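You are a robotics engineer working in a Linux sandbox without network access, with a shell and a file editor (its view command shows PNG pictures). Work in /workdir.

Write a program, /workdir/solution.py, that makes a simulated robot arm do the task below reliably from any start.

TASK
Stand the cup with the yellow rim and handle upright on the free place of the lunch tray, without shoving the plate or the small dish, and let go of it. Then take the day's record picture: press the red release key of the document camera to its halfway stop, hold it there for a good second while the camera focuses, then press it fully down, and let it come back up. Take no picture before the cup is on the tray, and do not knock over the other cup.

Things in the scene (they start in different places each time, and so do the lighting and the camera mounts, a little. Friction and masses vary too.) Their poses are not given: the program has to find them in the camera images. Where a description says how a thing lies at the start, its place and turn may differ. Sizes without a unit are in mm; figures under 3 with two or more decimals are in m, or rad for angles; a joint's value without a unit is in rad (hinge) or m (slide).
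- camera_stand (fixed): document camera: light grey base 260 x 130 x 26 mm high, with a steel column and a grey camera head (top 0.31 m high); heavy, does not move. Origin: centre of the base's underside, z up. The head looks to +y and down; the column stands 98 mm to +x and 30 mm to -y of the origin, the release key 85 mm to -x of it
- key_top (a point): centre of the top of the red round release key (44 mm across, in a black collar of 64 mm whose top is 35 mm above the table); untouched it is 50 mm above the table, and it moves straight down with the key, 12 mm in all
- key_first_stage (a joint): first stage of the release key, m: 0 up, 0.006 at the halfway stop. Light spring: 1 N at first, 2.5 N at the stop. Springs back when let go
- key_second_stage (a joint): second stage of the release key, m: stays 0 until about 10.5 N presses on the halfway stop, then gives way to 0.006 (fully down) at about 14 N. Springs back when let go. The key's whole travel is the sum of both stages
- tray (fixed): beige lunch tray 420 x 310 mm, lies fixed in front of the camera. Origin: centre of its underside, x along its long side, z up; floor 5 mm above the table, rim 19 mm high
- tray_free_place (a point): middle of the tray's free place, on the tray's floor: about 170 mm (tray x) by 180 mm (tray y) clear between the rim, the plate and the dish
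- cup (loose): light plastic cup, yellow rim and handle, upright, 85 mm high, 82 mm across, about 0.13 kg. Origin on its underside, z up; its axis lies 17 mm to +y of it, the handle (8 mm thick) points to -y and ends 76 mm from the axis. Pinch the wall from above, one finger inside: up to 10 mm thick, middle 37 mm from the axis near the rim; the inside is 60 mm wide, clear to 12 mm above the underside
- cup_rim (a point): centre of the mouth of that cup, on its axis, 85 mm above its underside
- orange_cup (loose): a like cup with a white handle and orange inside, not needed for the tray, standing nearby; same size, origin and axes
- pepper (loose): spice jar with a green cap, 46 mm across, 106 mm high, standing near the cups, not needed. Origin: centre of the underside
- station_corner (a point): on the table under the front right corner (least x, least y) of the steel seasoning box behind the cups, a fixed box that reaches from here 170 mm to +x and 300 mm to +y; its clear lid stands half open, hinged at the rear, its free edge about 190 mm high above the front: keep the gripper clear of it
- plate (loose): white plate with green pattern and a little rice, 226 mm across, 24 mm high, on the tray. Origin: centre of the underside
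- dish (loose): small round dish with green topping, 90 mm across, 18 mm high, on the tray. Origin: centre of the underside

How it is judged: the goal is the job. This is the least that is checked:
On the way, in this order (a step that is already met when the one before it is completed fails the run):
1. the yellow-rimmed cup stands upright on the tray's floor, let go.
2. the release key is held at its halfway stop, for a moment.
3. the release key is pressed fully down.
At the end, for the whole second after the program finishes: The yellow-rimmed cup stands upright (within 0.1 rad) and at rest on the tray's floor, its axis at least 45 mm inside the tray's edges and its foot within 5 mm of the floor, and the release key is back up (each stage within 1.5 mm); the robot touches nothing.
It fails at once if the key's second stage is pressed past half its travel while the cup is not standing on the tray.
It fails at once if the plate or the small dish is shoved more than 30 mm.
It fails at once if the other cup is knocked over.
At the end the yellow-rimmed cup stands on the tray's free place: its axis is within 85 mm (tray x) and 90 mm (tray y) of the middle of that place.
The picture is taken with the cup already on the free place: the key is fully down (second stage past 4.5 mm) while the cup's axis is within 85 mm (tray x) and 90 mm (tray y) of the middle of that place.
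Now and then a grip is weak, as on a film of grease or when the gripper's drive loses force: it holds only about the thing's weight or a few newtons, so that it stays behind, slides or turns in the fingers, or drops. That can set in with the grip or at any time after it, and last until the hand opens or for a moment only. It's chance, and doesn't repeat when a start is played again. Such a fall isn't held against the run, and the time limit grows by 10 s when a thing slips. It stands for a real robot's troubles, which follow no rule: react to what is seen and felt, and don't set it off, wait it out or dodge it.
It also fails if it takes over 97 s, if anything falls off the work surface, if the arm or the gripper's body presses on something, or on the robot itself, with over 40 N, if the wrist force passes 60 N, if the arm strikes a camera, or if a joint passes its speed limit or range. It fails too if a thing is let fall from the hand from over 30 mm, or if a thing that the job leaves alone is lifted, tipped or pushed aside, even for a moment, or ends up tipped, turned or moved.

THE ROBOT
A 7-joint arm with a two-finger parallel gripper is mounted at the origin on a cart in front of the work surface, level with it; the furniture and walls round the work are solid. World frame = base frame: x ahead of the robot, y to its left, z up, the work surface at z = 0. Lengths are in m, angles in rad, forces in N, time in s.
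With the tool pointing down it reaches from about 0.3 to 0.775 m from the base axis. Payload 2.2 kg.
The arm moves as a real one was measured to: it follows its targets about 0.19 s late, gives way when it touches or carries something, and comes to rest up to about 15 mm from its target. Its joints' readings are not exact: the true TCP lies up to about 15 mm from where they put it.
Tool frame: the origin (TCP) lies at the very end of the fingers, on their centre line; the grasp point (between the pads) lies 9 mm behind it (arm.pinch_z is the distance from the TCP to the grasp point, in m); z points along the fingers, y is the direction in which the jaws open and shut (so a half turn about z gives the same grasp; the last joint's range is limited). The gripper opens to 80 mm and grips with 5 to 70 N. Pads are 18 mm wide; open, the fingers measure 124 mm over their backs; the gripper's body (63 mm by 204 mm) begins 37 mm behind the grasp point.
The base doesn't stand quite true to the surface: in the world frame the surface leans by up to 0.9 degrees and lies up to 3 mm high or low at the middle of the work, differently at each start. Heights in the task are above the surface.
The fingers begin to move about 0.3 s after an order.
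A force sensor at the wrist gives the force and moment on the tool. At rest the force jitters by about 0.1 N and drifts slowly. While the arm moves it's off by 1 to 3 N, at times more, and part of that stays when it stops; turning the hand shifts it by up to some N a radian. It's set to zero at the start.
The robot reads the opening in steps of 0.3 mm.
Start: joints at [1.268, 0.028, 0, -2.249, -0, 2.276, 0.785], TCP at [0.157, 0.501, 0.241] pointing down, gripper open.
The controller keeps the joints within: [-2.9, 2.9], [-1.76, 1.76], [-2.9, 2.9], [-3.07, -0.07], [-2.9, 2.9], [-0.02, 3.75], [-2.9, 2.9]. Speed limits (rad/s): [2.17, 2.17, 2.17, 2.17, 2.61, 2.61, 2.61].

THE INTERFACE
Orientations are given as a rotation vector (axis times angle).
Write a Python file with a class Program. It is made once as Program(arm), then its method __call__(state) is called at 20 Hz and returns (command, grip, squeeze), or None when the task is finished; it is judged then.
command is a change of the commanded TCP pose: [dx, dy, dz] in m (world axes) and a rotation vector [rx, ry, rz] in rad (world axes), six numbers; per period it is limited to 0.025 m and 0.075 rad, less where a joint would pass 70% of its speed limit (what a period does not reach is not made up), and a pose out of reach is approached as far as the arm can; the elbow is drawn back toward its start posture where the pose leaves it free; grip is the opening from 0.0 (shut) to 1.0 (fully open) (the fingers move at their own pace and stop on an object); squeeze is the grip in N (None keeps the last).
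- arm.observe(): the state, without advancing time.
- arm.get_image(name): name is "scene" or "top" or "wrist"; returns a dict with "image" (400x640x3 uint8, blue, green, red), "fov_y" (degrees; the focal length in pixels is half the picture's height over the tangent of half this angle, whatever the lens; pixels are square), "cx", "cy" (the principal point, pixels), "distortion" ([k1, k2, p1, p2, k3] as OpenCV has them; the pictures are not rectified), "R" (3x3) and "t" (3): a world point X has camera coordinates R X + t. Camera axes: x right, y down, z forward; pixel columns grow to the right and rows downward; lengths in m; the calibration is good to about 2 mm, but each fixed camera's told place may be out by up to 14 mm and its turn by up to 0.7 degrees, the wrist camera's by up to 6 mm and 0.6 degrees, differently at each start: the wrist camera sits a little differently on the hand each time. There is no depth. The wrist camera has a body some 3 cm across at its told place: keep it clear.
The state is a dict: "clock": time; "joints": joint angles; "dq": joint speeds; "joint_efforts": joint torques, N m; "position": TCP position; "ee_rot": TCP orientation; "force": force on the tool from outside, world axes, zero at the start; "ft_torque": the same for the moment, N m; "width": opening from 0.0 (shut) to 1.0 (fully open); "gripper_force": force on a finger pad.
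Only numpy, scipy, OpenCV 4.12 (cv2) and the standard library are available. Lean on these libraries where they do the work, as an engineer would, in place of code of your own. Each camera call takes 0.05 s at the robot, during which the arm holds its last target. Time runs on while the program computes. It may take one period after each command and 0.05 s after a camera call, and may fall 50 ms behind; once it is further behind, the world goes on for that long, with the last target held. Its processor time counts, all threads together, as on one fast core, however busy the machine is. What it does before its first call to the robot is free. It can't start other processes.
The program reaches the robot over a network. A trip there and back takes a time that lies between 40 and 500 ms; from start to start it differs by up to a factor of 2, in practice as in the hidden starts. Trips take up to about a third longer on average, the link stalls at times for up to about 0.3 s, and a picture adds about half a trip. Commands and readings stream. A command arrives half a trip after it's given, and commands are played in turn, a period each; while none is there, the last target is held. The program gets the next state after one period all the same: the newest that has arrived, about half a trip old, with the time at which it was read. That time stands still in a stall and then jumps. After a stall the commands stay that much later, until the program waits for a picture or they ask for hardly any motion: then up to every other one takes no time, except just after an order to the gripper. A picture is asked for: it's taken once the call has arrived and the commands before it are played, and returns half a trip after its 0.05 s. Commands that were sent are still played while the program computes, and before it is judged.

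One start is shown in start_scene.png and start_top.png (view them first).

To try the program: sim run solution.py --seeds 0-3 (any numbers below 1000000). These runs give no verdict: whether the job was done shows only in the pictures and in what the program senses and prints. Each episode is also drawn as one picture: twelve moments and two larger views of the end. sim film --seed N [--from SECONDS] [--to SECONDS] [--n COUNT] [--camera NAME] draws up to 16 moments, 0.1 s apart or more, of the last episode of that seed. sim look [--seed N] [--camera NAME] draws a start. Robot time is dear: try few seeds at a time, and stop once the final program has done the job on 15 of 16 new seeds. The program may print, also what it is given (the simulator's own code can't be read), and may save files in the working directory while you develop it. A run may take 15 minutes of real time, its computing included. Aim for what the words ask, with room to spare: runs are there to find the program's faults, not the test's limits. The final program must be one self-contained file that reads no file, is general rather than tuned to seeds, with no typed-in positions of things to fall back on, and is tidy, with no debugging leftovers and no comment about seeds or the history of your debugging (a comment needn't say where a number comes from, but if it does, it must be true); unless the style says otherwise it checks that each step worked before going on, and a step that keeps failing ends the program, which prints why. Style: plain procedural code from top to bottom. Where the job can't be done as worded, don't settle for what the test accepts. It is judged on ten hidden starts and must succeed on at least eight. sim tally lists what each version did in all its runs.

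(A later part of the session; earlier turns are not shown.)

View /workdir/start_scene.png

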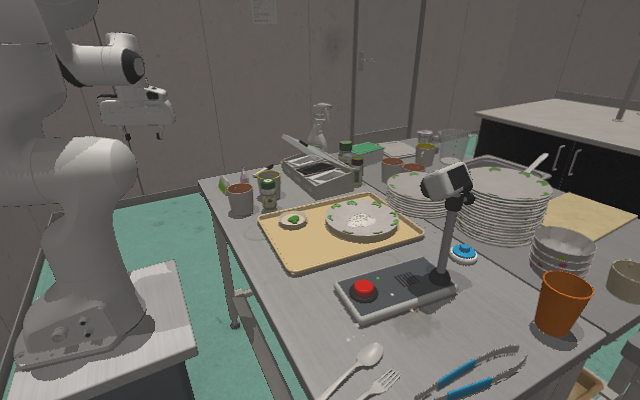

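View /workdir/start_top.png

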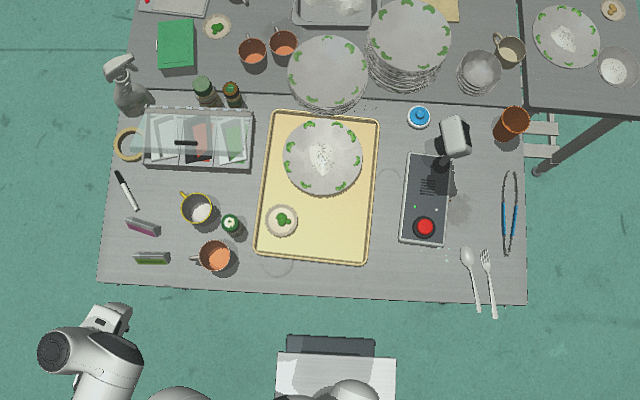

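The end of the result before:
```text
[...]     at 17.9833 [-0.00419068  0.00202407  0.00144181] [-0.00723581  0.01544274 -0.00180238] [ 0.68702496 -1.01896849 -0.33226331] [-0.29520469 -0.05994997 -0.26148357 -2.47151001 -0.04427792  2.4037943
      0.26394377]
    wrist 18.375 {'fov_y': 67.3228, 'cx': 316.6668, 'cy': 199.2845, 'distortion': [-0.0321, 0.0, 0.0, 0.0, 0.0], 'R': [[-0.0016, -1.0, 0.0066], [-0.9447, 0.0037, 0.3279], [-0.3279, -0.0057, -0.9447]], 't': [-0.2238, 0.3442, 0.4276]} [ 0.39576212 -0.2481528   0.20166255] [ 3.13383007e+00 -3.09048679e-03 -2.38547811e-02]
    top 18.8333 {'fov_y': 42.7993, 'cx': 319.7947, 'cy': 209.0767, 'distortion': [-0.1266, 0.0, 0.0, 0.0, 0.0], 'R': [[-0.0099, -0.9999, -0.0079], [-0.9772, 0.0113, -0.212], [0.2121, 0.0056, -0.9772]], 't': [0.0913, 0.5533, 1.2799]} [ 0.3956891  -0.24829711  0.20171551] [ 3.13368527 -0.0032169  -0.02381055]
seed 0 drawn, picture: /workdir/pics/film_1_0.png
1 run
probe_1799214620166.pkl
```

```bash
cd /workdir; python3 -c "
import cv2,numpy as np,pickle,glob
from scipy.spatial.transform import Rotation as Rot
pics,log=pickle.load(open(glob.glob('data/probe*')[0],'rb'))
ims=[p[1]['image'] for p in pics[3:]]
ims.append(pics[0][1]['image'])
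cv2.imwrite('m.png',np.vstack([np.hstack(ims[i:i+3]) for i in (0,3,6)]))
for n,im,st in pics:
  c=-im['R'].T@im['t']
  if n=='wrist':
    R=Rot.from_rotvec(st['ee_rot']).as_matrix(); print(R.T@(c-st['position']),(R.T@im['R'].T).round(4).tolist())
  else: print(n,c)
"
```

View /workdir/m.png

```text
top [0.27014688 0.07788902 1.36878559]
scene [ 0.13963815 -0.69858528  0.53926505]
[ 0.06775659 -0.02500814 -0.09219848] [[0.0003, -0.9496, -0.3134], [1.0, 0.0006, -0.0008], [0.0009, -0.3134, 0.9496]]
[ 0.06773229 -0.02506518 -0.09210718] [[0.0005, -0.9494, -0.3141], [1.0, 0.001, -0.0015], [0.0017, -0.3141, 0.9494]]
top [0.27014688 0.07788902 1.36878559]
[ 0.0677476  -0.02502345 -0.09219295] [[0.0003, -0.9496, -0.3135], [1.0, 0.0006, -0.0009], [0.001, -0.3135, 0.9496]]
[ 0.06776557 -0.02502318 -0.09220244] [[0.0002, -0.9496, -0.3134], [1.0, 0.0005, -0.0009], [0.001, -0.3134, 0.9496]]
[ 0.06776461 -0.02516848 -0.09210033] [[0.0006, -0.9495, -0.3136], [1.0, 0.0018, -0.0034], [0.0038, -0.3136, 0.9495]]
scene [ 0.13963815 -0.69858528  0.53926505]
[ 0.06774978 -0.02500379 -0.0921499 ] [[0.0003, -0.9496, -0.3134], [1.0, 0.0006, -0.0009], [0.001, -0.3134, 0.9496]]
top [0.27014688 0.07788902 1.36878559]
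```

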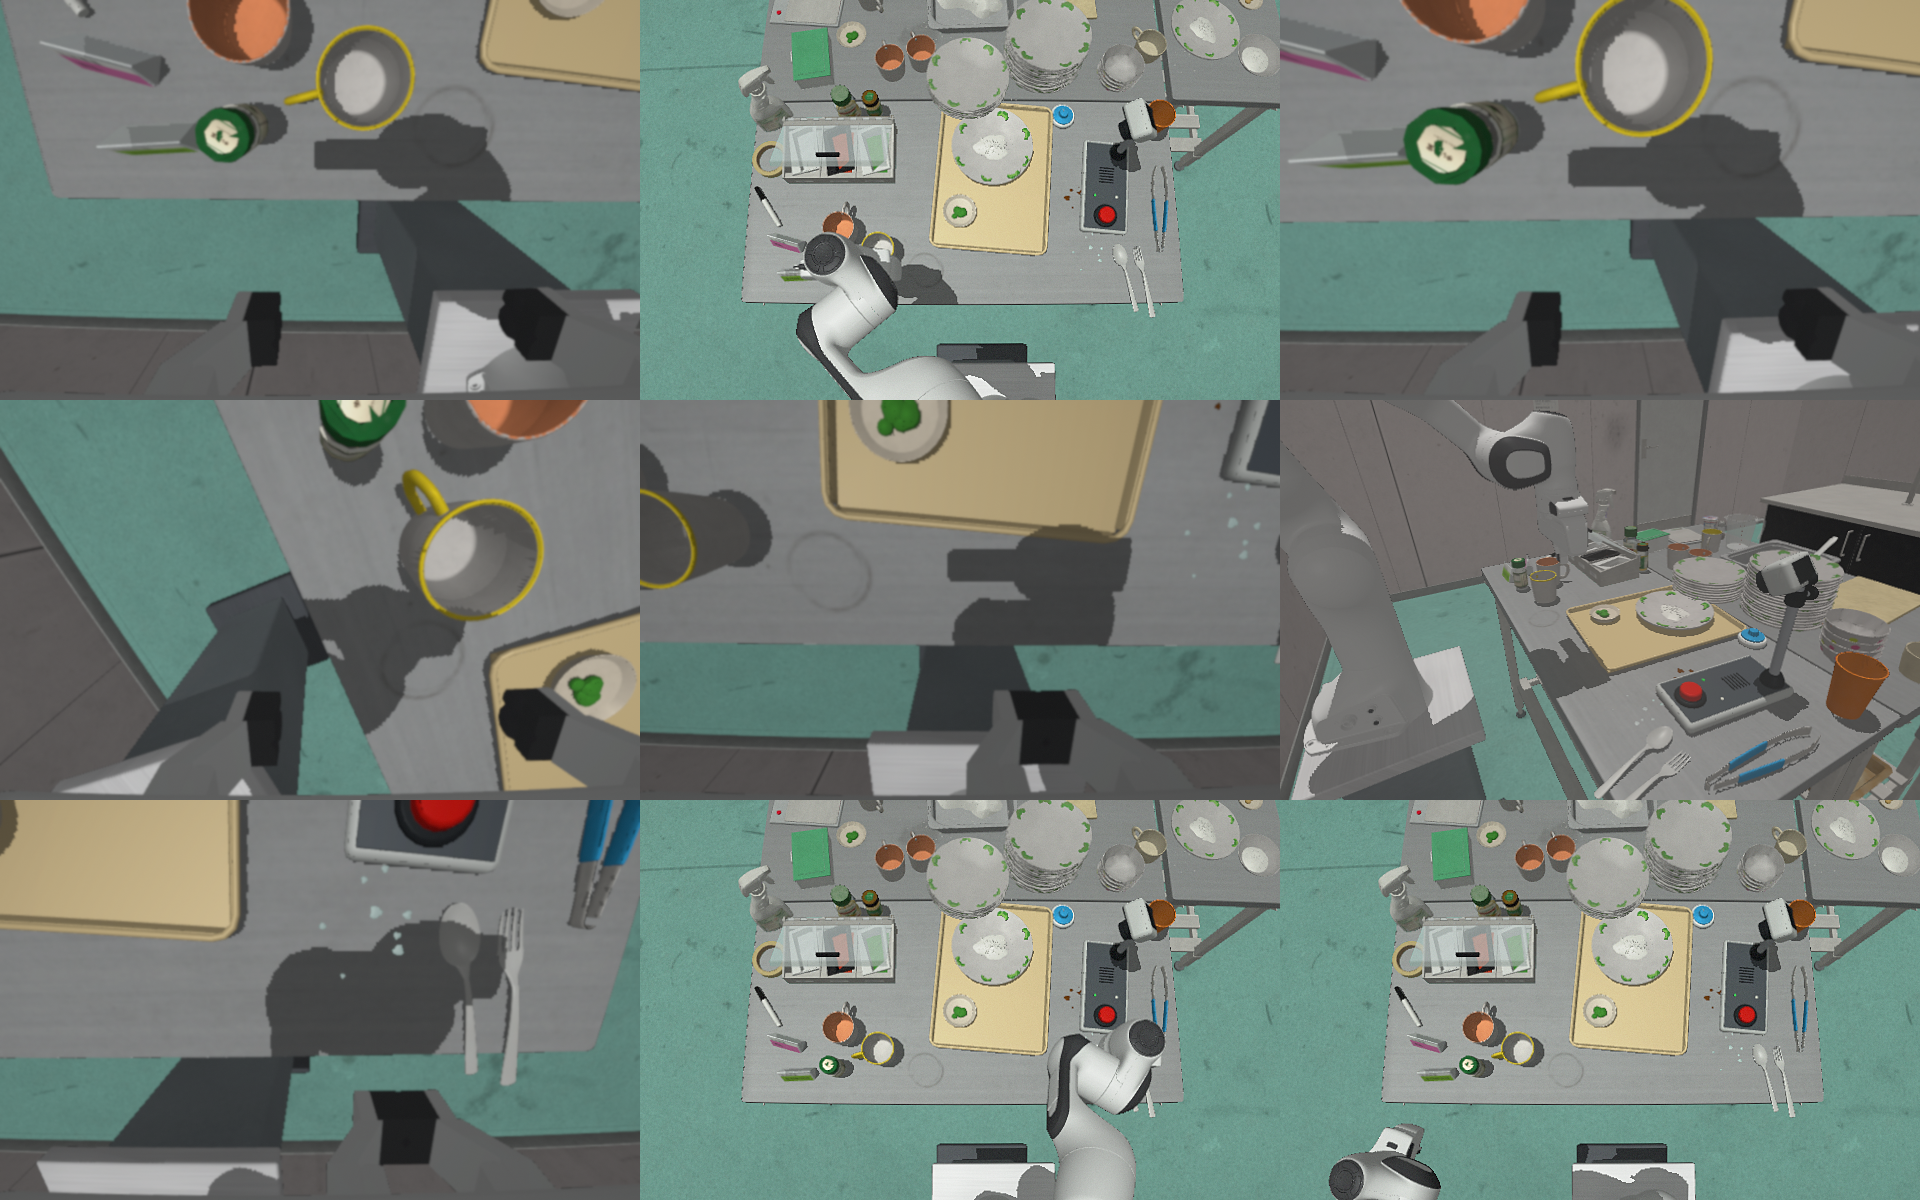

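```bash
cd /workdir; mkdir -p looks; for s in $(seq 0 29); do f=$(sim look --seed $s --camera top | awk '{print $2}'); mv $f looks/top_$s.png; done
python3 -c "
import cv2,numpy as np,pickle,glob
pics,log=pickle.load(open(glob.glob('data/probe*')[0],'rb'))
for i,s in enumerate(log[:110]):
  if i%3==0: print(i,s['clock'],s['position'].round(4),s['force'].round(2))
ims=[cv2.resize(cv2.imread(f'looks/top_{i}.png')[80:320,90:490],None,fx=1.2,fy=1.2,interpolation=cv2.INTER_CUBIC) for i in range(6,30)]
cv2.imwrite('m.png',np.vstack([np.hstack(ims[i:i+4]) for i in range(0,24,4)]))"
```

View /workdir/m.png

```text
0 0.0 [0.1574 0.5012 0.242 ] [0. 0. 0.]
3 1.3083 [0.1574 0.5012 0.242 ] [0.02 0.07 0.21]
6 1.4583 [0.1574 0.5012 0.242 ] [-0.04 -0.07 -0.22]
9 1.6083 [0.1575 0.5012 0.242 ] [-0.03  0.21  0.1 ]
12 1.775 [0.1604 0.5003 0.242 ] [-0.41  0.73 -0.17]
15 1.9417 [0.1685 0.4973 0.2417] [ 0.49  0.35 -0.27]
18 2.075 [0.1759 0.4927 0.2416] [-0.29  0.35 -0.43]
21 2.225 [0.1875 0.4832 0.2427] [-0.71  0.24  0.04]
24 2.3583 [0.2006 0.4717 0.245 ] [-0.26  0.5  -0.53]
27 2.5083 [0.217  0.4565 0.248 ] [-0.35 -0.43 -0.63]
30 2.675 [0.2364 0.438  0.2516] [ 0.58  0.27 -0.35]
33 2.7917 [0.2502 0.4241 0.2542] [ 0.79  0.17 -0.65]
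36 2.95 [0.2694 0.4045 0.2579] [ 1.01 -0.16  0.33]
39 3.0833 [0.2856 0.388  0.2612] [1.23 0.29 0.32]
42 3.2833 [0.3087 0.3643 0.2658] [ 1.09 -0.8  -0.18]
45 3.4333 [0.3244 0.348  0.2689] [ 0.83 -0.72  0.42]
48 3.5667 [0.3367 0.335  0.2711] [ 1.07 -1.67 -0.07]
51 3.7417 [0.3496 0.3205 0.273 ] [ 0.87 -1.32 -0.17]
54 3.875 [0.3567 0.3121 0.274 ] [ 1.4  -1.03  0.03]
57 4.025 [0.3619 0.3058 0.2746] [ 0.97 -0.74 -0.01]
60 4.15 [0.364  0.3032 0.2747] [ 1.01 -1.05 -0.03]
63 4.3333 [0.3643 0.3028 0.2748] [ 0.98 -0.93 -0.19]
66 4.4917 [0.364  0.3031 0.2749] [ 0.87 -0.83 -0.37]
69 4.6333 [0.3641 0.3031 0.275 ] [ 1.05 -0.81 -0.12]
72 5.675 [0.3645 0.3025 0.2752] [ 1.1  -1.02 -0.08]
75 5.8167 [0.3645 0.3025 0.2752] [ 1.09 -0.89 -0.11]
78 5.9667 [0.3645 0.3025 0.2752] [ 0.84 -1.2   0.03]
81 6.1333 [0.3643 0.3021 0.2748] [ 0.86 -0.95  0.19]
84 6.275 [0.3619 0.2999 0.2703] [ 0.6  -1.06  0.37]
87 6.4333 [0.3605 0.2982 0.258 ] [ 0.58 -1.14  0.26]
90 6.575 [0.3602 0.2976 0.2412] [ 0.52 -1.2  -0.04]
93 6.7167 [0.3602 0.2973 0.2238] [ 1.19 -1.38  0.02]
96 6.875 [0.3603 0.297  0.2088] [ 1.04 -1.09 -0.12]
99 7.0 [0.3606 0.297  0.2025] [ 0.94 -0.71 -0.44]
102 7.1667 [0.3608 0.297  0.201 ] [ 0.92 -0.92  0.17]
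105 7.325 [0.3609 0.2969 0.201 ] [ 1.04 -0.93  0.  ]
108 7.4833 [0.3609 0.2969 0.201 ] [ 1.06 -0.89 -0.13]
```

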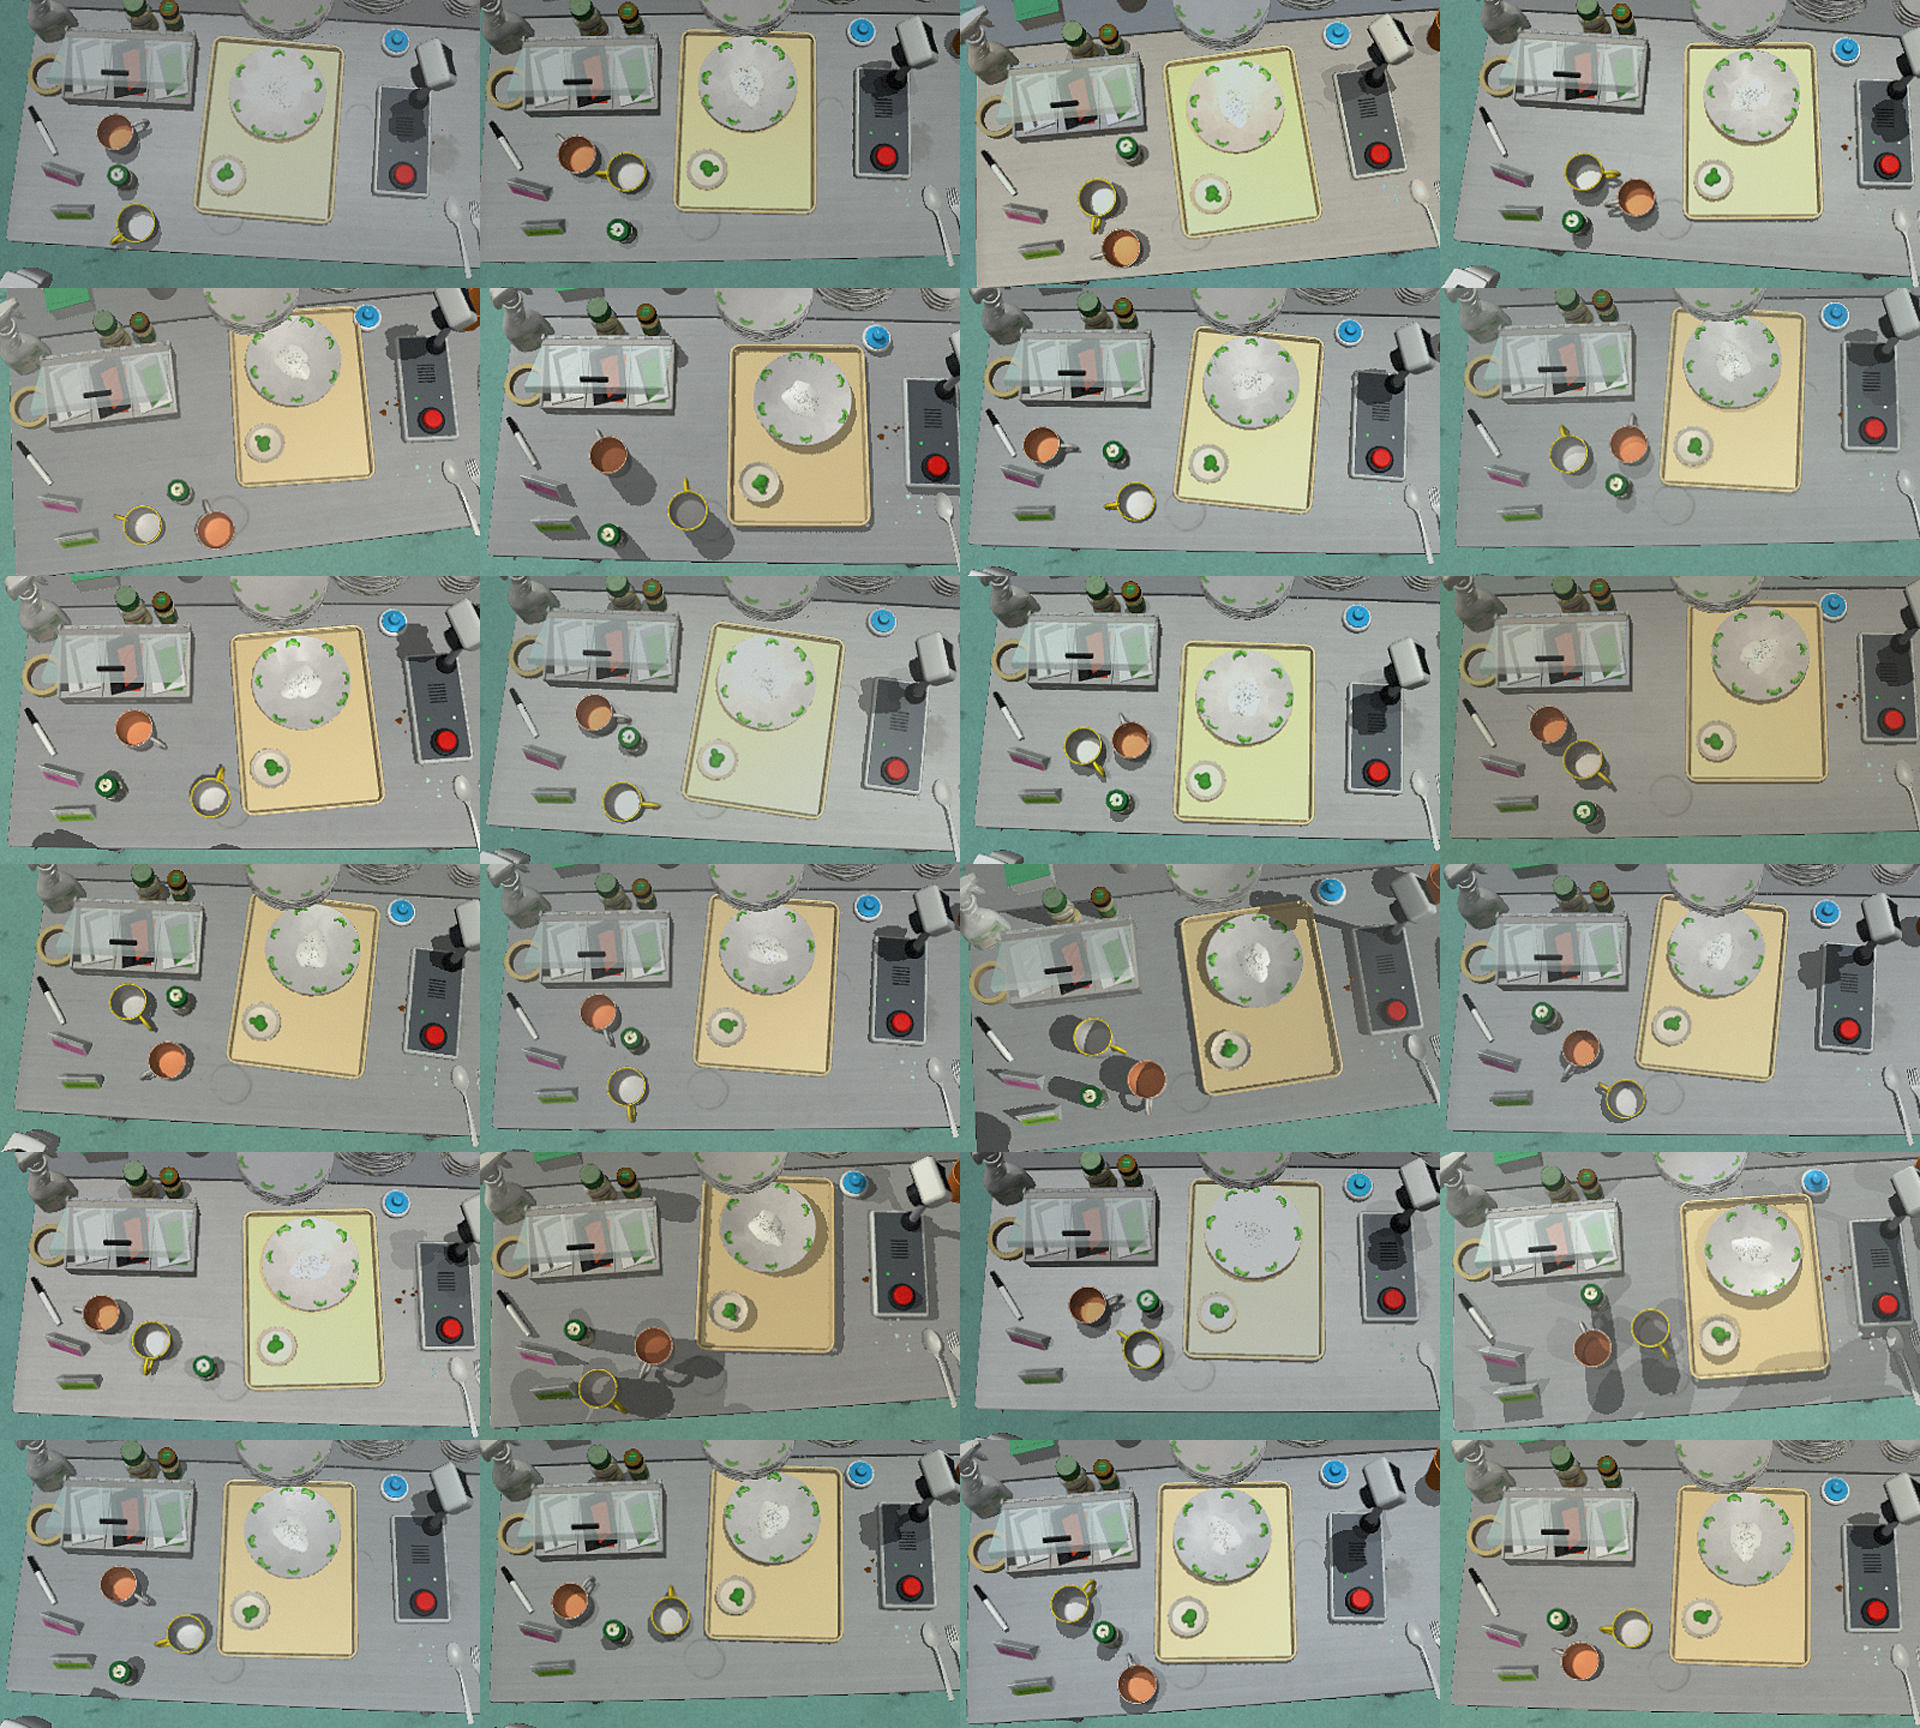

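```bash
cd /workdir; python3 -c "
import cv2,numpy as np
rows=[]
for i in (0,6,15,20,23,24,25):
  im=cv2.imread(f'looks/top_{i}.png')[80:320,90:490]
  f=im.astype(np.float32)+1;b,g,r=cv2.split(f);m=f.max(2)
  y=(np.minimum(r,g)-b)/m
  h=cv2.cvtColor(im,cv2.COLOR_BGR2HSV)
  ym=((h[...,0]>=22)&(h[...,0]<=33)&(h[...,1]>130)&(h[...,2]>50))
  o=np.zeros_like(im);o[ym]=(0,255,255)
  o[(h[...,0]>=5)&(h[...,0]<=14)&(h[...,1]>90)&(h[...,2]>40)]=(0,128,255)
  o[(h[...,0]>=45)&(h[...,0]<=80)&(h[...,1]>120)&(h[...,2]>30)]=(0,200,0)
  o[((h[...,0]>=172)|(h[...,0]<=4))&(h[...,1]>140)&(h[...,2]>60)]=(0,0,255)
  o[((h[...,0]>=145)&(h[...,0]<172))&(h[...,1]>70)&(h[...,2]>40)]=(255,0,255)
  rows.append(np.hstack([im,cv2.cvtColor(np.clip(y*600+40,0,255).astype(np.uint8),8),o,cv2.cvtColor(h[...,1],8)]))
cv2.imwrite('m.png',np.vstack(rows))"
```

View /workdir/m.png

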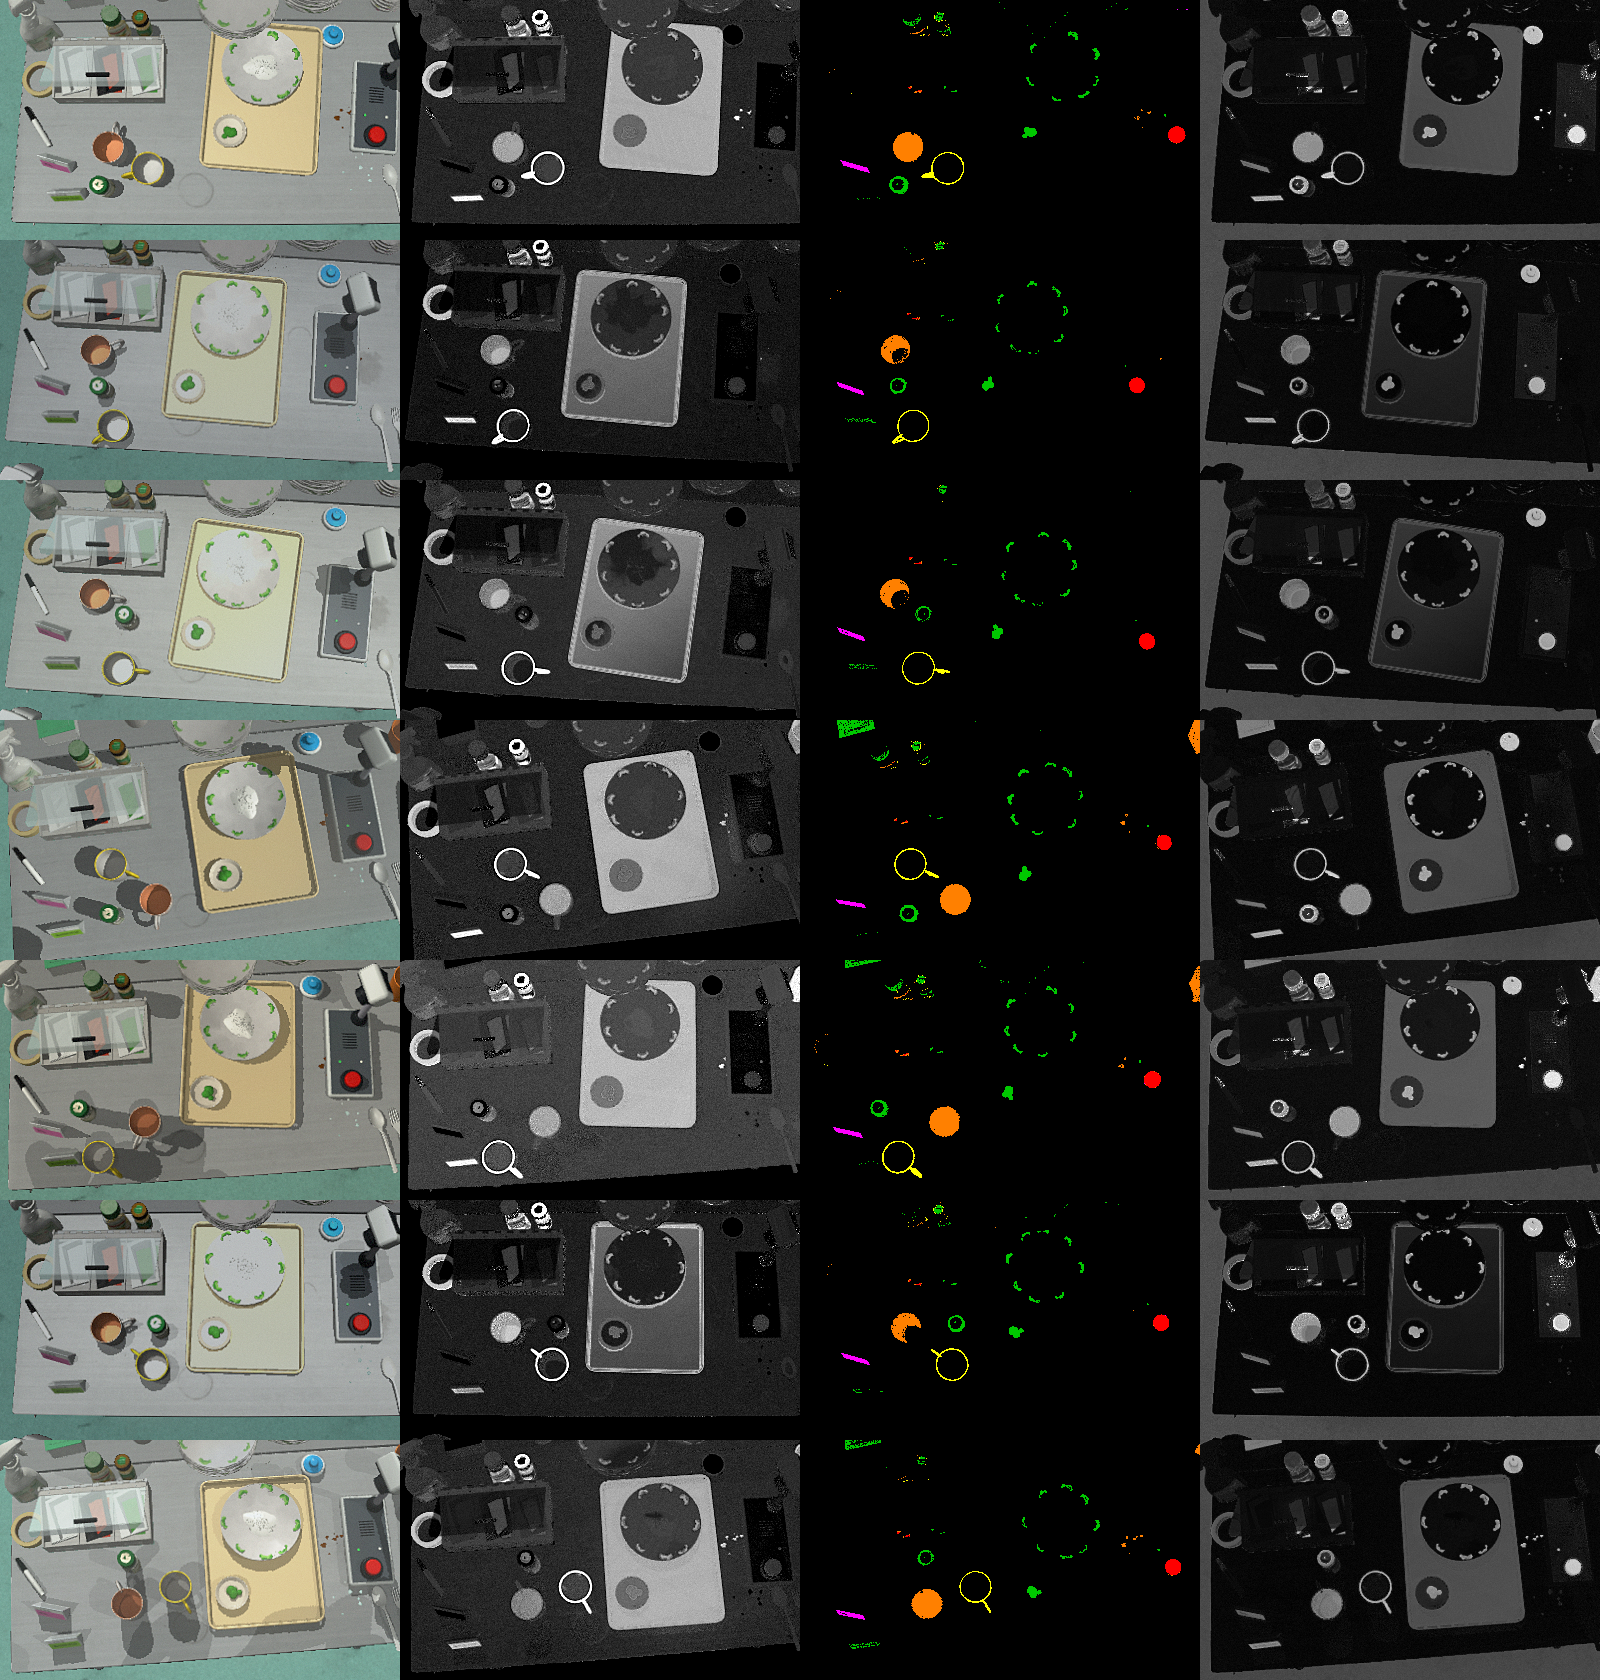

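```bash
cd /workdir; for s in 0 1 2 3 6 15 20 23 24 25 8 10; do f=$(sim look --seed $s --camera wrist | awk '{print $2}'); mv $f looks/wrist_$s.png; done
python3 -c "
import cv2,numpy as np
ims=[cv2.resize(cv2.imread(f'looks/wrist_{i}.png')[240:400,180:620],None,fx=1.45,fy=1.45) for i in (0,1,2,3,6,15,20,23,24,25,8,10)]
m=np.vstack([np.hstack(ims[i:i+3]) for i in range(0,12,3)])
cv2.imwrite('m.png',(255*(m/255)**.6).astype(np.uint8))"
```

View /workdir/m.png

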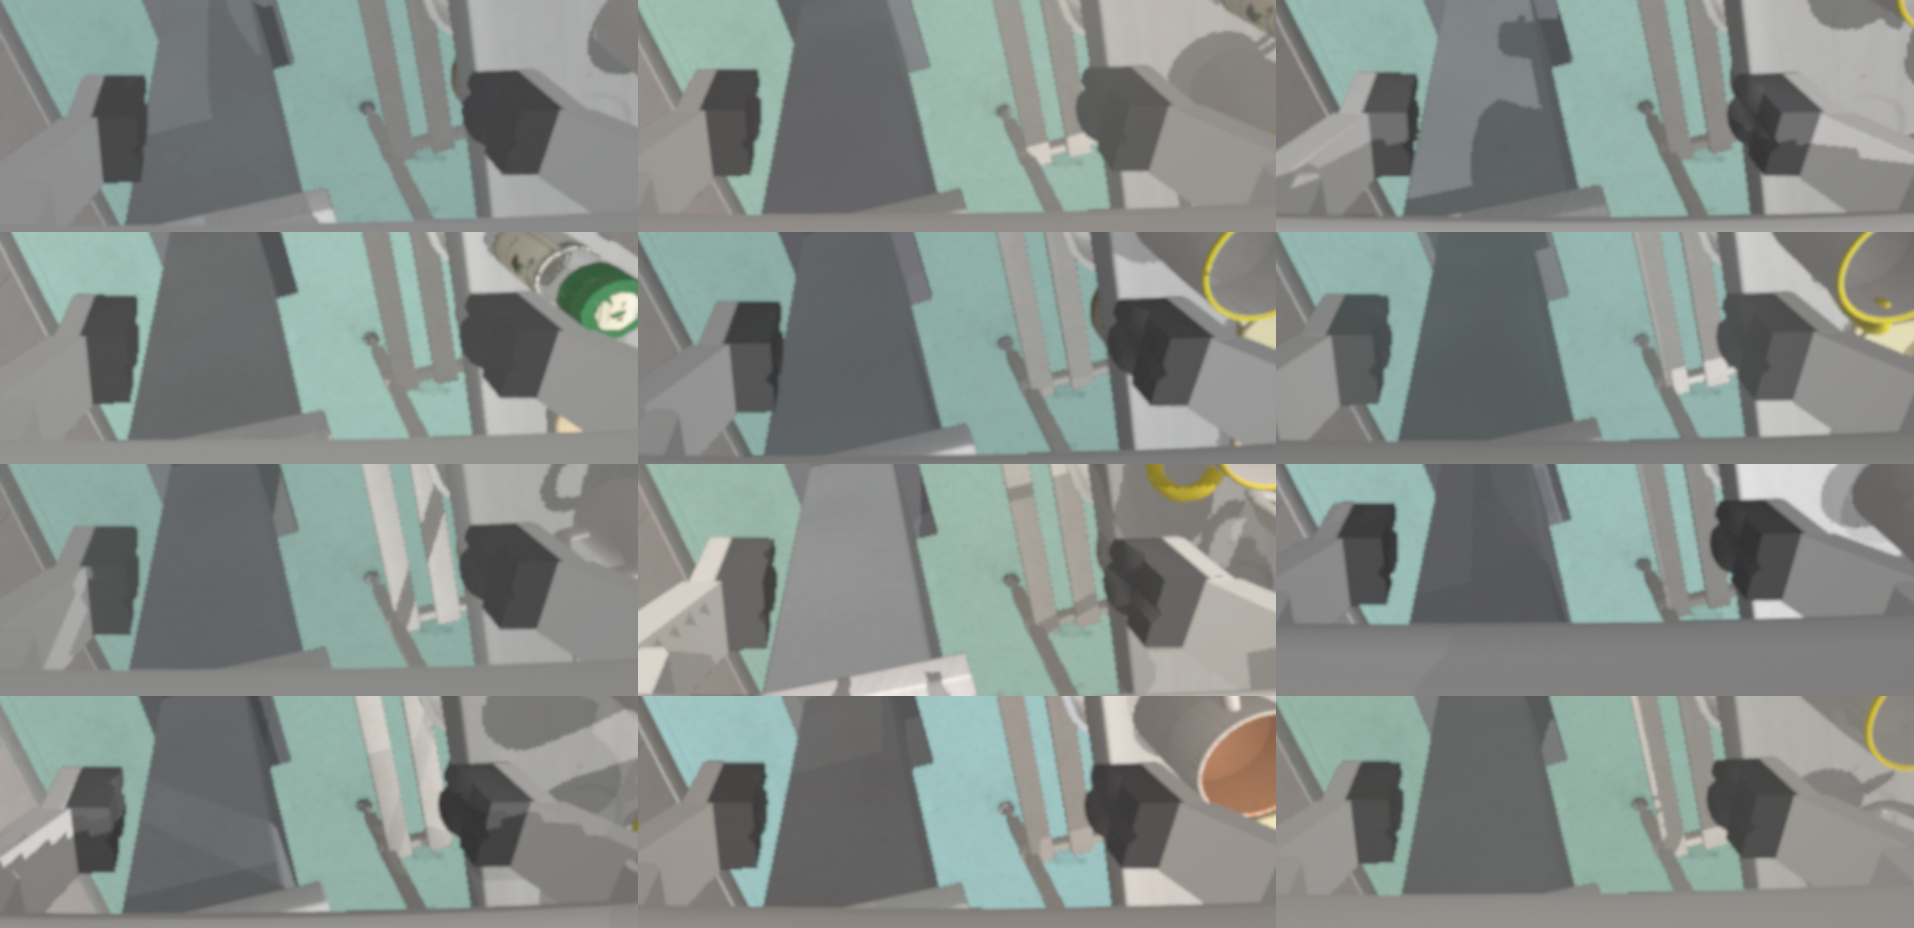

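```bash
cd /workdir; python3 -c "
import cv2,numpy as np,pickle,glob
pics,log=pickle.load(open(glob.glob('data/probe*')[0],'rb'))
a=cv2.resize(pics[0][1]['image'][90:290,100:300],None,fx=5,fy=5,interpolation=cv2.INTER_CUBIC)
b=cv2.resize(pics[1][1]['image'][80:280,190:390],None,fx=5,fy=5,interpolation=cv2.INTER_CUBIC)
cv2.imwrite('m.png',np.hstack([a,b]))"
```

View /workdir/m.png

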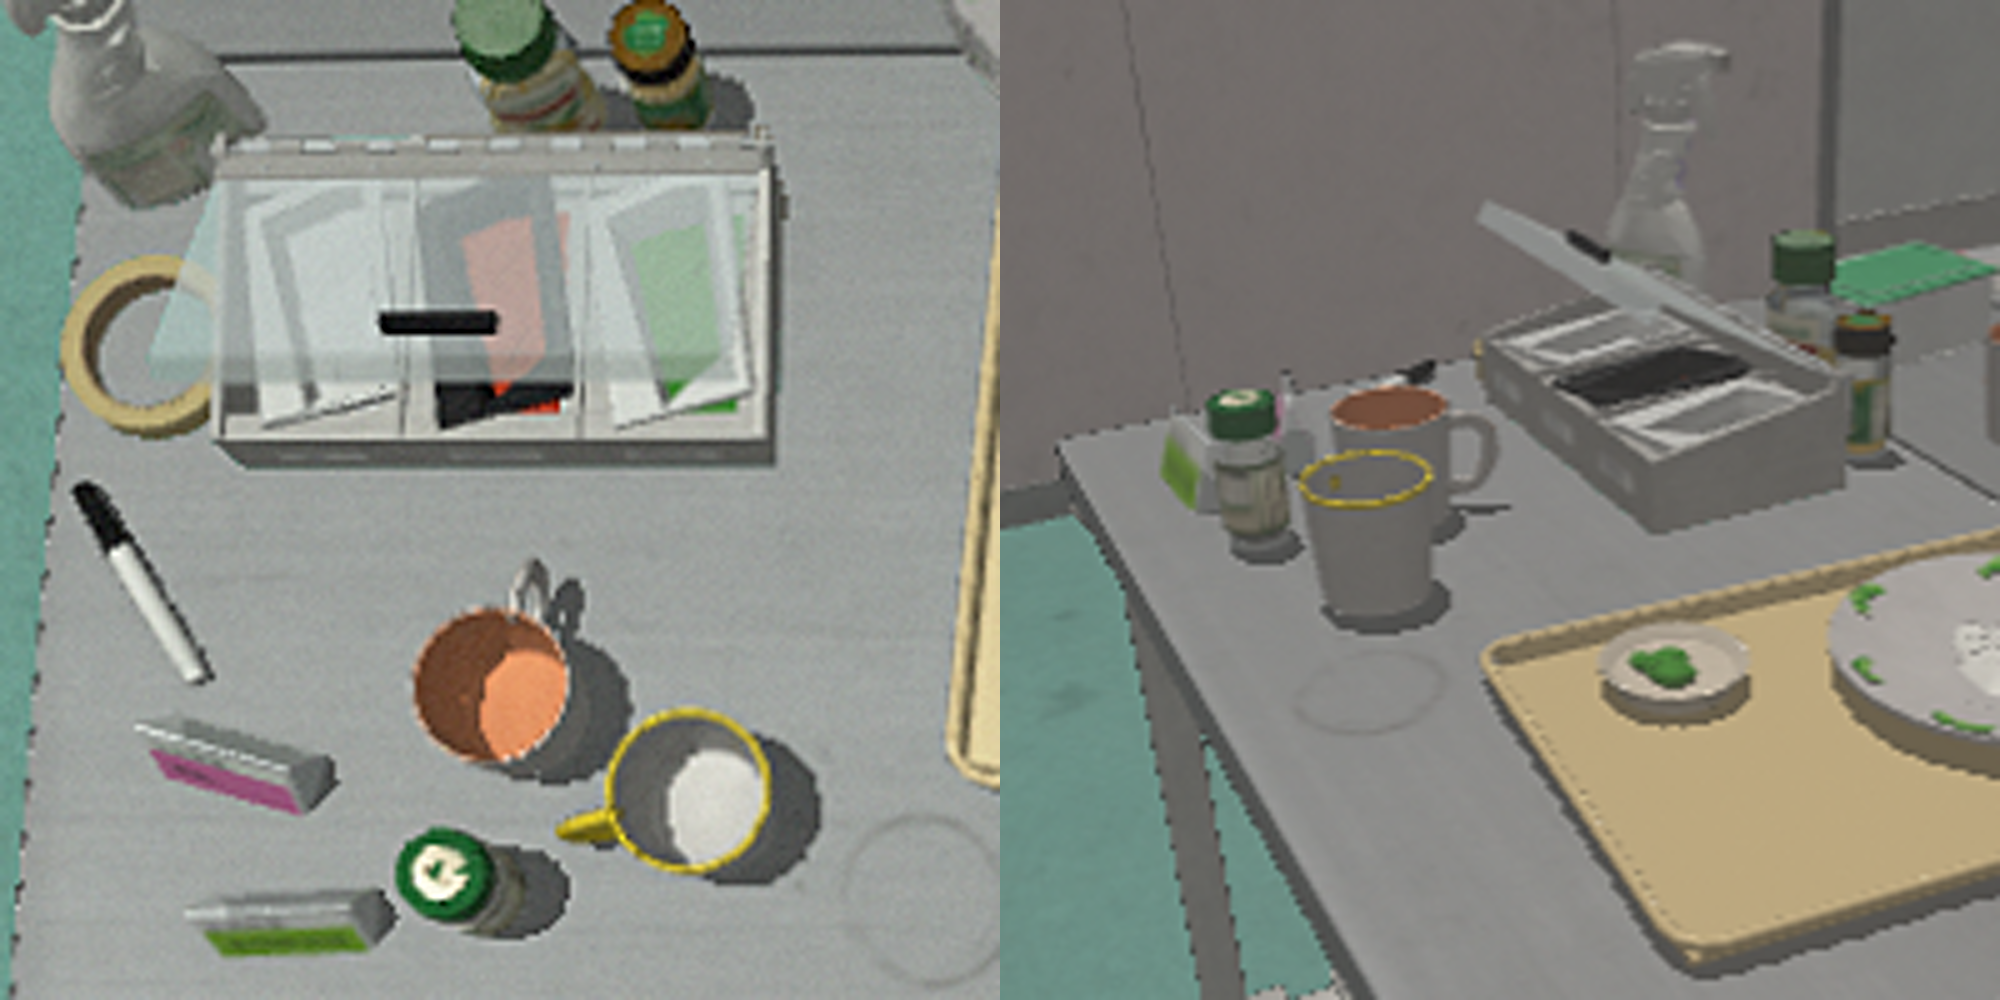

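```bash
cd /workdir; cat > geo.py <<'E'
import cv2,numpy as np,pickle,glob
from scipy.optimize import least_squares
pics,log=pickle.load(open(glob.glob('data/probe*')[0],'rb'))
def K(im):
    f=200/np.tan(np.radians(im['fov_y'])/2); return np.array([[f,0,im['cx']],[0,f,im['cy']],[0,0,1]])
def rays(im,uv):
    n=cv2.undistortPoints(np.array(uv,float).reshape(-1,1,2),K(im),np.array(im['distortion'])).reshape(-1,2)
    return -im['R'].T@im['t'], np.c_[n,np.ones(len(n))]@im['R']
def plane(im,uv,z):
    c,d=rays(im,uv); return c+d*((z-c[2])/d[:,2:])
T=pics[0][1];S=pics[1][1]
t=lambda u,v:[(u-2)/5+100,(v-2)/5+90]
s=lambda u,v:[(u-1002)/5+190,(v-2)/5+80]
def tri(a,b):
    c1,d1=rays(T,a);c2,d2=rays(S,b);k=np.linalg.lstsq(np.c_[d1[0],-d2[0]],c2-c1,rcond=None)[0];return (c1+k[0]*d1[0]).round(3),(c2+k[1]*d2[0]).round(3)
print('corner',plane(T,t(775,465),0),tri(t(775,465),s(1660,535)))
print('bar',tri(t(438,322),s(1590,245)),plane(T,[t(378,322),t(498,322),t(438,311),t(438,335)],.185))
print('lid',plane(T,[t(147,378),t(720,385)],.19))
print('card top',tri(t(187,912),s(1165,422)), 'base',plane(T,[t(370,950),t(398,915),t(220,955),t(303,812),t(335,775)],0))
print('cup',tri(t(689,790),s(1367,478)),plane(T,t(689,790),.085))
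print('green', plane(T,[t(200,928),t(352,925),t(370,950),t(220,955)],.02))
for i in (3,5,6):
    im=pics[i][1];h=cv2.cvtColor(im['image'],cv2.COLOR_BGR2HSV)
    m=cv2.inRange(h,(22,130,50),(33,255,255));v,u=np.nonzero(m);uv=np.c_[u,v]
    def res(x): return np.linalg.norm(plane(im,uv,.085)[:,:2]-x[:2],axis=1)-x[2]
    P=plane(im,uv,.085)
    r=least_squares(res,[*P[:,:2].mean(0),.04],loss='cauchy',f_scale=.002);print(r.x,len(uv),np.percentile(r.fun,[2,10,50,70]))
E
python3 geo.py
```

```text
corner [[0.64478818 0.26655286 0.        ]] (array([0.639, 0.264, 0.022]), array([0.639, 0.263, 0.022]))
bar (array([0.668, 0.409, 0.189]), array([0.667, 0.409, 0.188])) [[0.67019186 0.43988779 0.185     ]
 [0.66897548 0.3795925  0.185     ]
 [0.67527511 0.40996052 0.185     ]
 [0.66284674 0.40930218 0.185     ]]
lid [[0.64208265 0.55376533 0.19      ]
 [0.63326431 0.26790429 0.19      ]]
card top (array([0.391, 0.563, 0.063]), array([0.375, 0.566, 0.063])) base [[0.37658864 0.48310932 0.        ]
 [0.39552119 0.46836759 0.        ]
 [0.37378085 0.56672518 0.        ]
 [0.4519932  0.5239787  0.        ]
 [0.47236524 0.50696992 0.        ]]
cup (array([0.449, 0.293, 0.101]), array([0.444, 0.294, 0.1  ])) [[0.45084442 0.2959824  0.085     ]]
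green [[0.38672051 0.57146068 0.02      ]
 [0.38837304 0.48759317 0.02      ]
 [0.37503337 0.47718844 0.02      ]
 [0.3722666  0.55958256 0.02      ]]
[0.45026642 0.28928789 0.04178799] 1613 [-0.00204504 -0.00155178  0.00023045  0.00112537]
[0.44832045 0.29110852 0.04232936] 2764 [-0.00210292 -0.00161357  0.00028285  0.00123209]
[0.45386744 0.28740954 0.04257788] 3061 [-0.00223727 -0.00158996  0.00081076  0.01219209]
```

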